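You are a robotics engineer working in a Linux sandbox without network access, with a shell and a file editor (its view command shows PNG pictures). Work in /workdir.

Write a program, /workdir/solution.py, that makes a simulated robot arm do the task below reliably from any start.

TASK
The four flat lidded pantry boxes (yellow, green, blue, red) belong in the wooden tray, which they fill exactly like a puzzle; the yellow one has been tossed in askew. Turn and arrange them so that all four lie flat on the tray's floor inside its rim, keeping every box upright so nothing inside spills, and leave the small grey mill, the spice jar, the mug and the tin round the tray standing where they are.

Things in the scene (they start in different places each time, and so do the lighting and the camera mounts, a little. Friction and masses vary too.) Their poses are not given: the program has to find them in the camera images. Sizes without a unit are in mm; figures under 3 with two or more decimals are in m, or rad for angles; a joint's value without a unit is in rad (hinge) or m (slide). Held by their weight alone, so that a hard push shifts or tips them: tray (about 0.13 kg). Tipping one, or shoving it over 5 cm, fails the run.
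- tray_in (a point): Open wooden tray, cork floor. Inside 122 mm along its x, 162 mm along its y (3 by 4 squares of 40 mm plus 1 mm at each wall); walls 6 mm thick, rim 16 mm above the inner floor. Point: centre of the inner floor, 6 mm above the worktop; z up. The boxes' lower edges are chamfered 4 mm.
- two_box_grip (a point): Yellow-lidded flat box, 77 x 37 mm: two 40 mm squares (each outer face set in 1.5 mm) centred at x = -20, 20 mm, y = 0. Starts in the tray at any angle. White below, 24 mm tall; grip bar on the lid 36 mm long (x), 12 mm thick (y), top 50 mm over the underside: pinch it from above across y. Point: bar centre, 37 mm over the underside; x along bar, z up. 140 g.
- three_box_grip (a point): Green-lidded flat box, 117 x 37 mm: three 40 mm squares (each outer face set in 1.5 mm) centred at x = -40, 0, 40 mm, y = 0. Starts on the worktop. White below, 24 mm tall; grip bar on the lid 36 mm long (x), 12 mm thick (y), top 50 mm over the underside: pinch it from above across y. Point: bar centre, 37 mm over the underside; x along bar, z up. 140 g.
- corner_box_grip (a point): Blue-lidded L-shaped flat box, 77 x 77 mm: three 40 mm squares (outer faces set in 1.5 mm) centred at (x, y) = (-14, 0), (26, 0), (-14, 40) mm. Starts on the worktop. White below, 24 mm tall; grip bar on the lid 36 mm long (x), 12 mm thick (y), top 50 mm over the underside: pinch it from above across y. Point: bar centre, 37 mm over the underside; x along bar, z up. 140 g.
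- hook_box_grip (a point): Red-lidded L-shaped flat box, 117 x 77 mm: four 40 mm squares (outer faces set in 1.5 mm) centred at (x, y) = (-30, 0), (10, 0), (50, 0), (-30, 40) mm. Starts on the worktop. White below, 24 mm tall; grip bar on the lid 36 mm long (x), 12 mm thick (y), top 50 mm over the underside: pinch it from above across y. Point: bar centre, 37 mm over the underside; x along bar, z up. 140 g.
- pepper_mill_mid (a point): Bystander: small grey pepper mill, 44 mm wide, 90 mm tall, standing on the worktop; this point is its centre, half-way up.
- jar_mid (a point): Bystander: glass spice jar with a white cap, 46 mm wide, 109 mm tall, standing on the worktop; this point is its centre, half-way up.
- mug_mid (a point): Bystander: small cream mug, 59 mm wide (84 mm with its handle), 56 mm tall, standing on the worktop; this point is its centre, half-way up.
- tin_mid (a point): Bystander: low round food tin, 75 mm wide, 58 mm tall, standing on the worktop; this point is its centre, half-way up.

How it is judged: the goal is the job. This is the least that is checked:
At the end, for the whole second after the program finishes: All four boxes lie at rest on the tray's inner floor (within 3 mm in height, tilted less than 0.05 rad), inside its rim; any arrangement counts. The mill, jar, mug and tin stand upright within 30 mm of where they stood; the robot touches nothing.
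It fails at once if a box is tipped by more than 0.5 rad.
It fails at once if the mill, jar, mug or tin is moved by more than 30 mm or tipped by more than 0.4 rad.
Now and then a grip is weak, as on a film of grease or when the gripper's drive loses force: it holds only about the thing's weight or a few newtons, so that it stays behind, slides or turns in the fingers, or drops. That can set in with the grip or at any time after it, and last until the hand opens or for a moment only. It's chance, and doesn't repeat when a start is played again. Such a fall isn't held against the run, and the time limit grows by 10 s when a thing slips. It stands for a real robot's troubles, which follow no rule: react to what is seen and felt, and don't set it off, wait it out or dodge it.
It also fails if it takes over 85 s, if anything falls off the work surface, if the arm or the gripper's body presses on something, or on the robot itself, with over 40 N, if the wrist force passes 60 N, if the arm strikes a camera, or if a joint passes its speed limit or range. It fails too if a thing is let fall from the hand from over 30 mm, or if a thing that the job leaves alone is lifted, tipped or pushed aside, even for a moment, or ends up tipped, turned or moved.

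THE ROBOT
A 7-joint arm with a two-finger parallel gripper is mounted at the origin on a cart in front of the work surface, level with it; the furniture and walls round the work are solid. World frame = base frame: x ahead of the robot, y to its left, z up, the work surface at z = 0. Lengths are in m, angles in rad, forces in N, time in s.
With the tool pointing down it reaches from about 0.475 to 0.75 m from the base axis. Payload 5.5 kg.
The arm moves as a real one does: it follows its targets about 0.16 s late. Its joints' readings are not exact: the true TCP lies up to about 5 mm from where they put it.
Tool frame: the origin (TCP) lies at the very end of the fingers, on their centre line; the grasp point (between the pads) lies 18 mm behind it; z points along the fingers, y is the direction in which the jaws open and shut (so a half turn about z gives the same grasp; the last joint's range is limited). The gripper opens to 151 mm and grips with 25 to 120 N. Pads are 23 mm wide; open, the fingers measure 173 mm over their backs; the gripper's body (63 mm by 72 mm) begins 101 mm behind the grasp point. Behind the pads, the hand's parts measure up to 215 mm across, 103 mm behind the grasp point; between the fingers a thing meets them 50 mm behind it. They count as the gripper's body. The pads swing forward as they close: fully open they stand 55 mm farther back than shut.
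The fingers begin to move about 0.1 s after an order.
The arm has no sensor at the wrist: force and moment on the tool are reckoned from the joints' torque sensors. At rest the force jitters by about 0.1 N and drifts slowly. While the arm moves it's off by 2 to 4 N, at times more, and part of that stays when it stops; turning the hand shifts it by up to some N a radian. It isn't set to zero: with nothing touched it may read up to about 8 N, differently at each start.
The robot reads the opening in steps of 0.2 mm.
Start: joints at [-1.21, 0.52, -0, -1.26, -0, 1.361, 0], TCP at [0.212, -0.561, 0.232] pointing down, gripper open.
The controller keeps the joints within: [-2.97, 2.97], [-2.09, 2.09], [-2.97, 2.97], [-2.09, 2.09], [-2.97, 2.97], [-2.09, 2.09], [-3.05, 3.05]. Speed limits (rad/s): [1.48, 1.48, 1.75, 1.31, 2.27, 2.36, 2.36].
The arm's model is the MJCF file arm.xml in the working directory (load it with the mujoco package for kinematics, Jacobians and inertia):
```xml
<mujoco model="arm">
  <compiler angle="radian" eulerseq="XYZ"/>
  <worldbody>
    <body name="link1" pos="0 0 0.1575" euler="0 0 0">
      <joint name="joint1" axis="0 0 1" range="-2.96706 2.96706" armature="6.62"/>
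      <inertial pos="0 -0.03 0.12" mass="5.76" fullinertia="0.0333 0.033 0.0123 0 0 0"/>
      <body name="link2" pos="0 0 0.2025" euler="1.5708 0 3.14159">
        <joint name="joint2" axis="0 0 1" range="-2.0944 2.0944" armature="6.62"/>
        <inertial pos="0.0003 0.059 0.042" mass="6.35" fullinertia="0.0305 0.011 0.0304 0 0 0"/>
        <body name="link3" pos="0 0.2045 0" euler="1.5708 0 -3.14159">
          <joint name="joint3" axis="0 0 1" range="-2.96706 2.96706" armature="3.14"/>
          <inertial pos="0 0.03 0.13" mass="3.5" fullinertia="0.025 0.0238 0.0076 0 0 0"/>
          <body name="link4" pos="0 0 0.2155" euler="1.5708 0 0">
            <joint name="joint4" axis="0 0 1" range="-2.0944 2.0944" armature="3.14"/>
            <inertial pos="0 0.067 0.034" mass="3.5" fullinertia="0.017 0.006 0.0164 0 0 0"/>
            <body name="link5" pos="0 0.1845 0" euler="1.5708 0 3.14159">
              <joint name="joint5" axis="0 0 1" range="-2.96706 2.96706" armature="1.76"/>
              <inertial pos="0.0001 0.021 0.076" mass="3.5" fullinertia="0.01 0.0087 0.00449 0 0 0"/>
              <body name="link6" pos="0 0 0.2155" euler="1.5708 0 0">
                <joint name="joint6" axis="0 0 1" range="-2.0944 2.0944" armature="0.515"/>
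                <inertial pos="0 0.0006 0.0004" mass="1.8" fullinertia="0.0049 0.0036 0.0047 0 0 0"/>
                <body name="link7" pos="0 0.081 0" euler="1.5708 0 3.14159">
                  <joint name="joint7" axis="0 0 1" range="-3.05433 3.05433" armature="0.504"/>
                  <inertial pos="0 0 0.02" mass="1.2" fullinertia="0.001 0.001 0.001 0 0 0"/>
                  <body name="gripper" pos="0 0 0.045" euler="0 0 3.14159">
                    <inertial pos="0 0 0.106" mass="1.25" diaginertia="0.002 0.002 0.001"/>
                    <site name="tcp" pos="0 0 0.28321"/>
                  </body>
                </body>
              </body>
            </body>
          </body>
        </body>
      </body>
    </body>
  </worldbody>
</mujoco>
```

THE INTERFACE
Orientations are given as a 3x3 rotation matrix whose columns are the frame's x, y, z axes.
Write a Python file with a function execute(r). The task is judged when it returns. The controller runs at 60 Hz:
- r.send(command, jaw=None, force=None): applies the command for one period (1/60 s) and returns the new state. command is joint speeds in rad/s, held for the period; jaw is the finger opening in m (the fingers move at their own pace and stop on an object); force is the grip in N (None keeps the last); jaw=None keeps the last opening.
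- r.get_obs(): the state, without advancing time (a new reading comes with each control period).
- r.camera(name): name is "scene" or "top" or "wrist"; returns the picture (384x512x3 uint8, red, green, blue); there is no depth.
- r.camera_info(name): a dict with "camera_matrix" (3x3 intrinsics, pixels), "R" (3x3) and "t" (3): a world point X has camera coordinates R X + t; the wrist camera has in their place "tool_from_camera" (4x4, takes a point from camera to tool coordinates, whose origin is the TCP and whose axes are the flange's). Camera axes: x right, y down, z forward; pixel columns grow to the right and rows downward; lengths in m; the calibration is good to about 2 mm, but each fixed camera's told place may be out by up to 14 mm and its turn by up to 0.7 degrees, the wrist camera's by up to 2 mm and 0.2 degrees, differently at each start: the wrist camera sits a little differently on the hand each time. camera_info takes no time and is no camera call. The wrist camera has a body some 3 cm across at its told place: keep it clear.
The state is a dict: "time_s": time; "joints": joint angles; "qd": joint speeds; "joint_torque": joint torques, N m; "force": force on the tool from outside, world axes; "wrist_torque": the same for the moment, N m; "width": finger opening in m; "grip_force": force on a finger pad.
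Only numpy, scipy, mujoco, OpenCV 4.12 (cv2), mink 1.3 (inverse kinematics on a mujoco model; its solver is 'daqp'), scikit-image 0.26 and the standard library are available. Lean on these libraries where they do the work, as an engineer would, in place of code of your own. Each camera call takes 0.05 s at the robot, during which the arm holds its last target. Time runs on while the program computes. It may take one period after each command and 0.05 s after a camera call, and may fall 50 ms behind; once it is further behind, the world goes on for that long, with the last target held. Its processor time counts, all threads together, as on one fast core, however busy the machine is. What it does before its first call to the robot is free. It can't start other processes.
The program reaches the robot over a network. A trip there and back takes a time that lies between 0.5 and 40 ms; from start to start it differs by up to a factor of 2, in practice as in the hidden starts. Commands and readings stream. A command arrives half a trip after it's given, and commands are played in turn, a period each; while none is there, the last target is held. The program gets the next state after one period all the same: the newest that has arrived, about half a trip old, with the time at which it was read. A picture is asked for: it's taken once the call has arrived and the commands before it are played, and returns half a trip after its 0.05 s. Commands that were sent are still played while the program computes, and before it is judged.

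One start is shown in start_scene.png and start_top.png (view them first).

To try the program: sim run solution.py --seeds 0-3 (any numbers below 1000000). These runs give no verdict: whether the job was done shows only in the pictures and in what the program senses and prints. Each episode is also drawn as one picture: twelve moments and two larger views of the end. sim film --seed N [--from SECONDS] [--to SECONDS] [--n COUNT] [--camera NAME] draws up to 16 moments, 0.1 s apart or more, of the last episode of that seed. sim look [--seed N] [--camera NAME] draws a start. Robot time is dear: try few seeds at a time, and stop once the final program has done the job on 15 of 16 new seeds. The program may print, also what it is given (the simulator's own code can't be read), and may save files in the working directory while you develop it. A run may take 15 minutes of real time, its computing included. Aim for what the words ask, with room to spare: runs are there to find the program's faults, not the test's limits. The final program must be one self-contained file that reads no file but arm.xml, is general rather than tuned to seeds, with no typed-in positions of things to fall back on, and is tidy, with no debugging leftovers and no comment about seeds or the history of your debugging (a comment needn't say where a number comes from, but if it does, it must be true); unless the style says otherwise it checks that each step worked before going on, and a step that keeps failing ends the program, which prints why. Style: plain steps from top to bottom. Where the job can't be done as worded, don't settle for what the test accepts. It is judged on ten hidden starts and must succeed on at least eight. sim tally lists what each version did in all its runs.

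View /workdir/start_scene.png

View /workdir/start_top.png

```bash
cd /workdir; ls -la; sim --help; sim run --help; sim look --help; sim film --help; nproc
```

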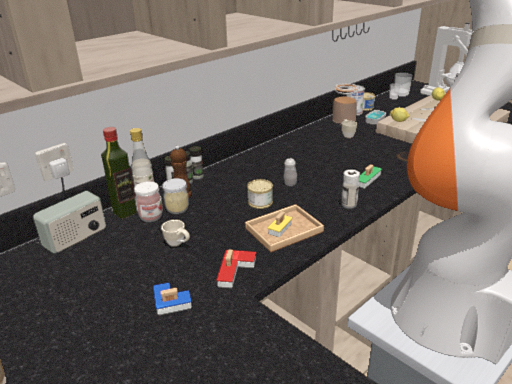

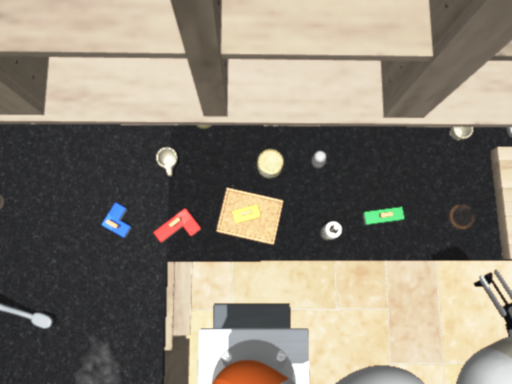

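```text
total 576
drwxr-xr-x  3 agent agent   4096 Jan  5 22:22 .
drwxr-xr-x 23 root  root    4096 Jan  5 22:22 ..
-rw-r--r--  1 agent agent   2249 Jan  1  1970 arm.xml
drwxr-xr-x  2 agent agent   4096 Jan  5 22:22 pics
-rw-r--r--  1 agent agent 347297 Jan  1  1970 start_scene.png
-rw-r--r--  1 agent agent 222395 Jan  1  1970 start_top.png
usage: sim [-h] {run,look,film,tally} ...

positional arguments:
  {run,look,film,tally}

options:
  -h, --help            show this help message and exit
usage: sim run [-h] [--seeds SEEDS] [--film] program

positional arguments:
  program

options:
  -h, --help     show this help message and exit
  --seeds SEEDS
  --film
usage: sim look [-h] [--seed SEED] [--camera CAMERA]

options:
  -h, --help       show this help message and exit
  --seed SEED
  --camera CAMERA
usage: sim film [-h] [--seed SEED] [--from START] [--to STOP] [--n N]
                [--camera CAMERA]

options:
  -h, --help       show this help message and exit
  --seed SEED
  --from START
  --to STOP
  --n N
  --camera CAMERA
4
```

```bash
cd /workdir; for s in 1 2 3 4 5 6; do sim look --seed $s --camera top; done; sim look --seed 1 --camera wrist; sim look --seed 1 --camera scene; ls pics; sim tally; python3 -c "import mujoco,cv2,mink;print(mujoco.__version__)"
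```

```text
picture: /workdir/pics/look_1.png
picture: /workdir/pics/look_2.png
picture: /workdir/pics/look_3.png
picture: /workdir/pics/look_4.png
picture: /workdir/pics/look_5.png
picture: /workdir/pics/look_6.png
picture: /workdir/pics/look_7.png
picture: /workdir/pics/look_8.png
look_1.png
look_2.png
look_3.png
look_4.png
look_5.png
look_6.png
look_7.png
look_8.png
no runs yet
3.10.0
```

```bash
cd /workdir; python3 -c "
import cv2,numpy as np
I=[cv2.imread(f'pics/look_{i}.png') for i in range(1,9)]
print([i.shape for i in I])
I.append(I[0]*0)
cv2.imwrite('m.png',np.vstack([np.hstack(I[i:i+3]) for i in (0,3,6)]))"
```

View /workdir/m.png

```text
[(384, 512, 3), (384, 512, 3), (384, 512, 3), (384, 512, 3), (384, 512, 3), (384, 512, 3), (384, 512, 3), (384, 512, 3)]
```

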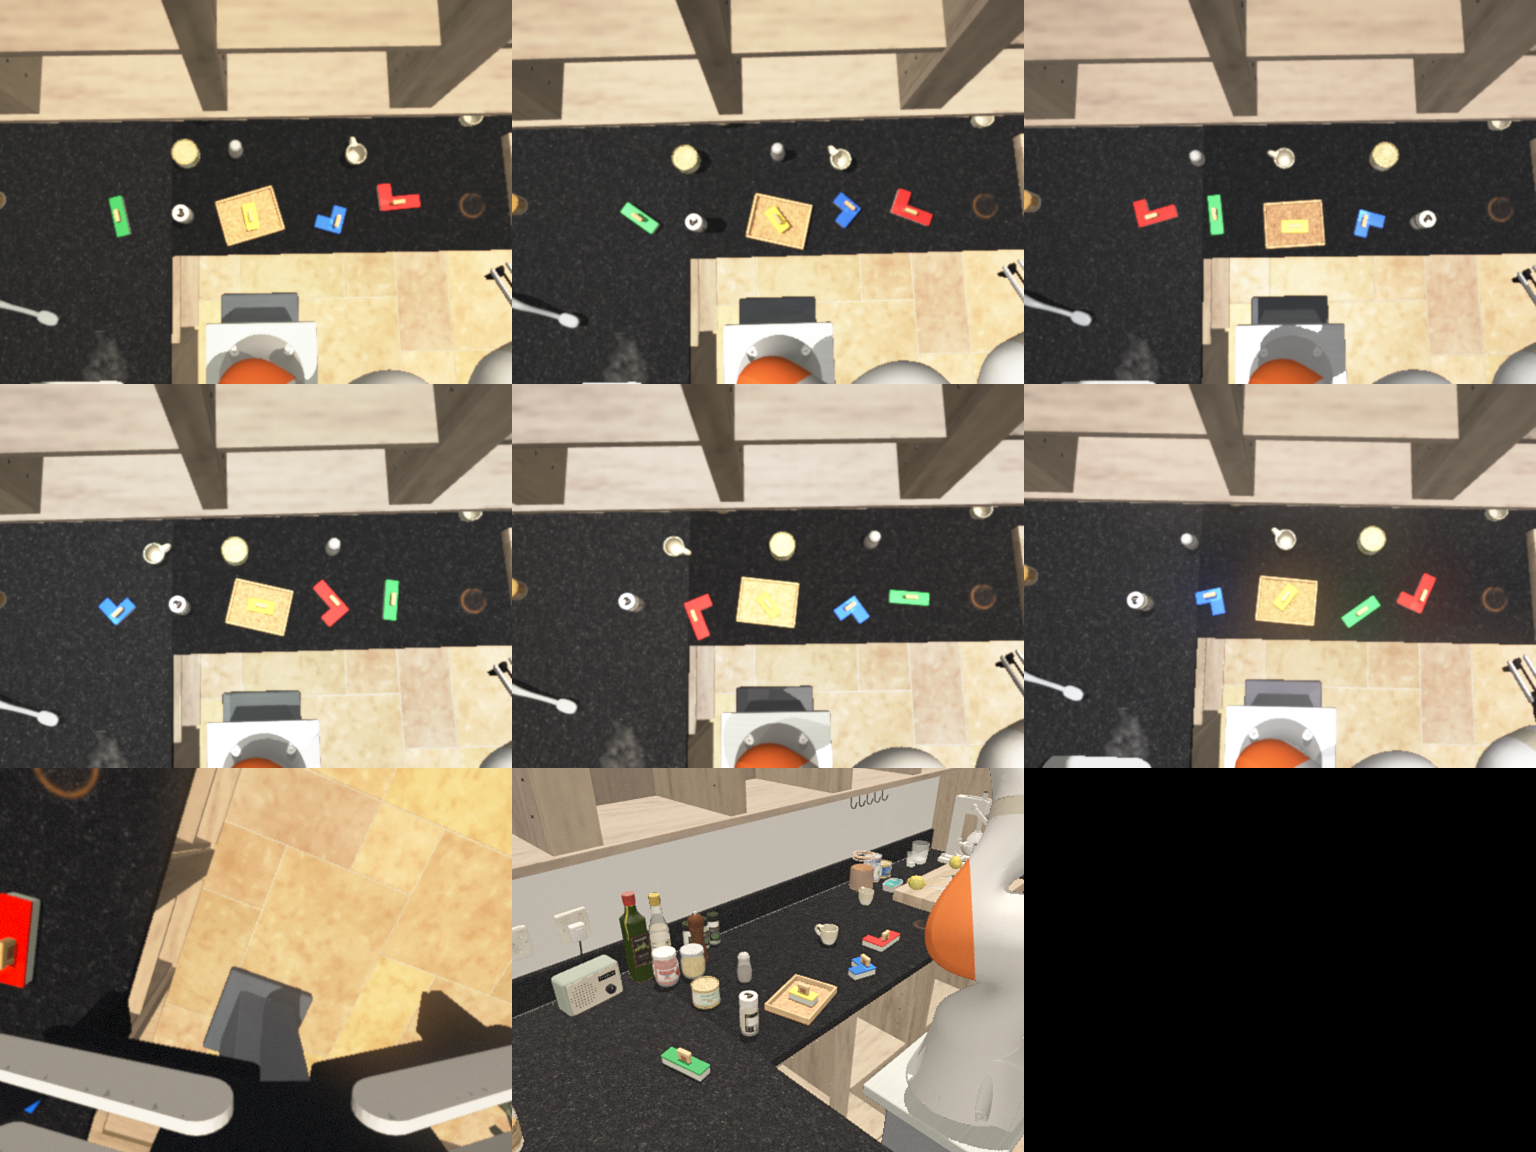

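```bash
cd /workdir; mkdir -p d; cat > p0.py <<'E'
import numpy as np,cv2
def execute(r):
    np.set_printoptions(precision=4,suppress=True)
    for c in ('scene','top','wrist'): print(c,r.camera_info(c))
    print(r.get_obs())
    ims=[]
    for w in (0.05,0.03,0.012,0.0):
        for i in range(70 if w==0.05 else 30):
            s=r.send(np.zeros(7),jaw=w,force=40)
            if i%5==0: print(round(s['time_s'],3),s['width'],round(s['grip_force'],1),s['force'])
        ims.append(r.camera('wrist')[:,:,::-1])
    cv2.imwrite('/workdir/d/p0.png',np.vstack([np.hstack(ims[:2]),np.hstack(ims[2:])]))
E
sim run p0.py --seeds 1
```

View /workdir/d/p0.png

```text
seed 1: ran (4.24 s)
  peaks (forces smoothed over 0.04 s; joint_speed as a share of its limit): {'wrist_N': 0.22, 'joint_speed': 0.0}
  printed:
    scene {'camera_matrix': array([[481.6783,   0.    , 265.3046],
           [  0.    , 481.6783, 198.6602],
           [  0.    ,   0.    ,   1.    ]]), 'R': array([[-0.6958, -0.7182, -0.0081],
           [-0.3682,  0.3664, -0.8545],
           [ 0.6167, -0.5916, -0.5194]]), 't': array([0.4133, 0.2483, 1.0537])}
    top {'camera_matrix': array([[457.7673,   0.    , 260.3668],
           [  0.    , 457.7673, 189.6179],
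           [  0.    ,   0.    ,   1.    ]]), 'R': array([[-0.0188, -0.9998, -0.0013],
           [-0.99  ,  0.0188, -0.1398],
           [ 0.1398, -0.0014, -0.9902]]), 't': array([0.0205, 0.5219, 1.2952])}
    wrist {'camera_matrix': array([[354.9051,   0.    , 255.3834],
           [  0.    , 354.9051, 189.764 ],
           [  0.    ,   0.    ,   1.    ]]), 'tool_from_camera': array([[ 0.001 , -0.9508, -0.3099,  0.0819],
           [ 1.    ,  0.001 ,  0.0002, -0.01  ],
           [ 0.0001, -0.3099,  0.9508, -0.2238],
           [ 0.    ,  0.    ,  0.    ,  1.    ]])}
    {'time_s': 0.0, 'joints': array([-1.21  ,  0.5202,  0.    , -1.2602,  0.    ,  1.3612, -0.    ]), 'qd': array([-0.0006, -0.0002,  0.0008,  0.0005,  0.0005,  0.0006,  0.0005]), 'joint_torque': array([  0.7694, -58.8186,   0.1177,  26.9954,  -0.5523,   0.3691,
            -0.0287]), 'force': array([-0.1768, -3.0255, -0.8342]), 'wrist_torque': array([-0.0066,  0.0048, -0.0312]), 'grip_force': 0.0, 'width': 0.15075}
    0.008 0.15075 0.0 [-0.074  -3.0203 -0.8953]
    0.092 0.15075 0.0 [-0.131  -3.164  -0.8802]
    0.175 0.144675 0.0 [-0.3258 -3.0915 -0.9624]
    0.258 0.134325 0.0 [-0.4909 -2.9374 -0.92  ]
    0.342 0.1215 0.0 [-0.1831 -3.1062 -0.74  ]
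    0.425 0.10665 0.0 [-0.4013 -2.8806 -1.0642]
    0.508 0.08954999999999999 0.0 [-0.2496 -2.7634 -0.8307]
    0.592 0.07515 0.0 [-0.4464 -3.1024 -1.0807]
    0.675 0.061875 0.0 [-0.4522 -2.9958 -1.077 ]
    0.758 0.0504 0.0 [-0.5783 -2.8843 -1.0363]
    0.842 0.04995 0.0 [-0.2064 -2.9946 -0.766 ]
    0.925 0.04995 0.0 [-0.4381 -2.8188 -0.8527]
    1.008 0.04995 0.0 [-0.4462 -2.9568 -0.8945]
    1.092 0.04995 0.0 [-0.397  -2.8516 -0.684 ]
    1.242 0.04995 0.0 [-0.3214 -2.91   -0.7769]
    1.325 0.04995 0.0 [-0.5507 -2.6412 -0.8286]
    1.408 0.04095 0.0 [-0.4268 -2.9023 -0.9237]
    1.492 0.030375 0.0 [-0.4213 -2.7552 -0.7362]
    1.575 0.029925 0.0 [-0.2941 -2.8783 -0.7834]
    1.658 0.029925 0.0 [-0.2171 -2.9887 -0.9174]
    1.817 0.029925 0.0 [-0.4602 -2.9898 -0.8689]
    1.9 0.029925 0.0 [-0.2062 -2.9423 -0.7667]
    1.983 0.020925 0.0 [-0.3886 -2.8831 -0.7332]
    2.067 0.01215 0.0 [-0.6288 -2.8543 -0.6854]
    2.15 0.011925 0.0 [-0.5035 -2.9233 -0.7198]
    2.233 0.011925 0.0 [-0.4119 -3.0119 -0.6998]
    2.383 0.011925 0.0 [-0.3311 -2.9588 -0.8224]
    2.467 0.011925 0.0 [-0.4767 -2.9674 -0.7324]
    2.55 0.002925 0.0 [-0.5117 -2.8584 -0.758 ]
    2.633 0.0 0.0 [-0.5366 -2.9227 -0.7931]
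    2.717 0.0 0.0 [-0.4965 -2.7177 -0.7917]
    2.8 0.0 0.0 [-0.5257 -2.7763 -0.8251]
seed 1 drawn, picture: /workdir/pics/film_1_1.png
1 run
```

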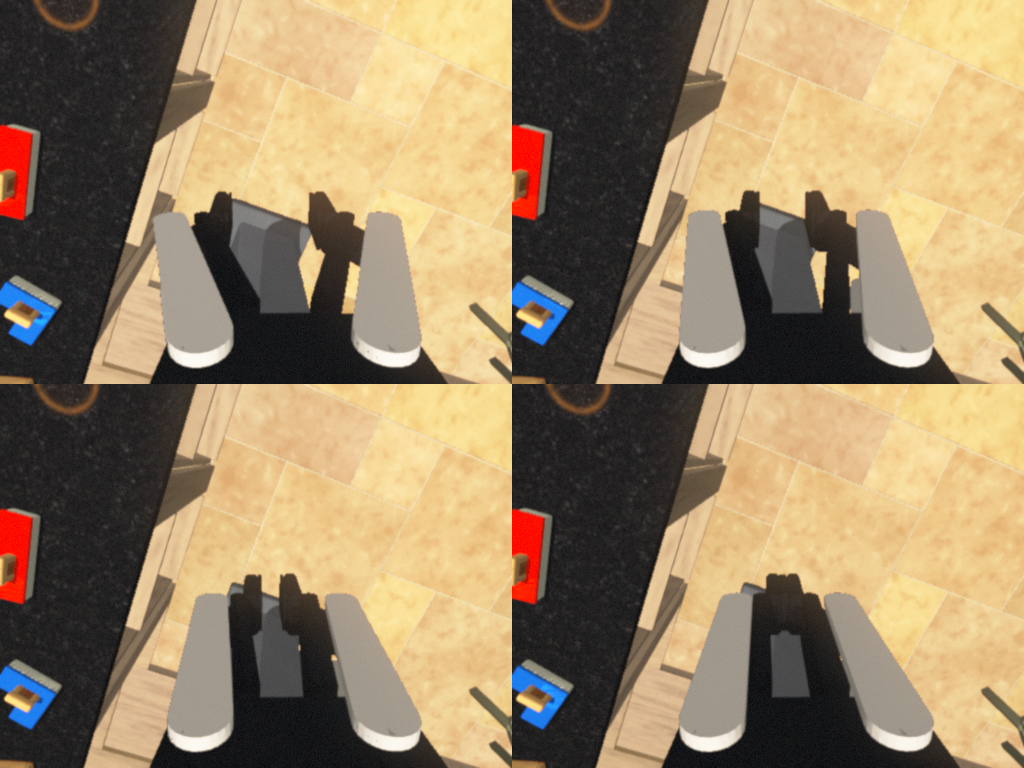

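```bash
cd /workdir; python3 -c "
import cv2,numpy as np
a=cv2.imread('pics/look_8.png');b=cv2.imread('pics/look_1.png')
cv2.imwrite('m.png',cv2.resize(np.vstack([a,b]),None,fx=2,fy=2,interpolation=cv2.INTER_CUBIC))"
```

View /workdir/m.png

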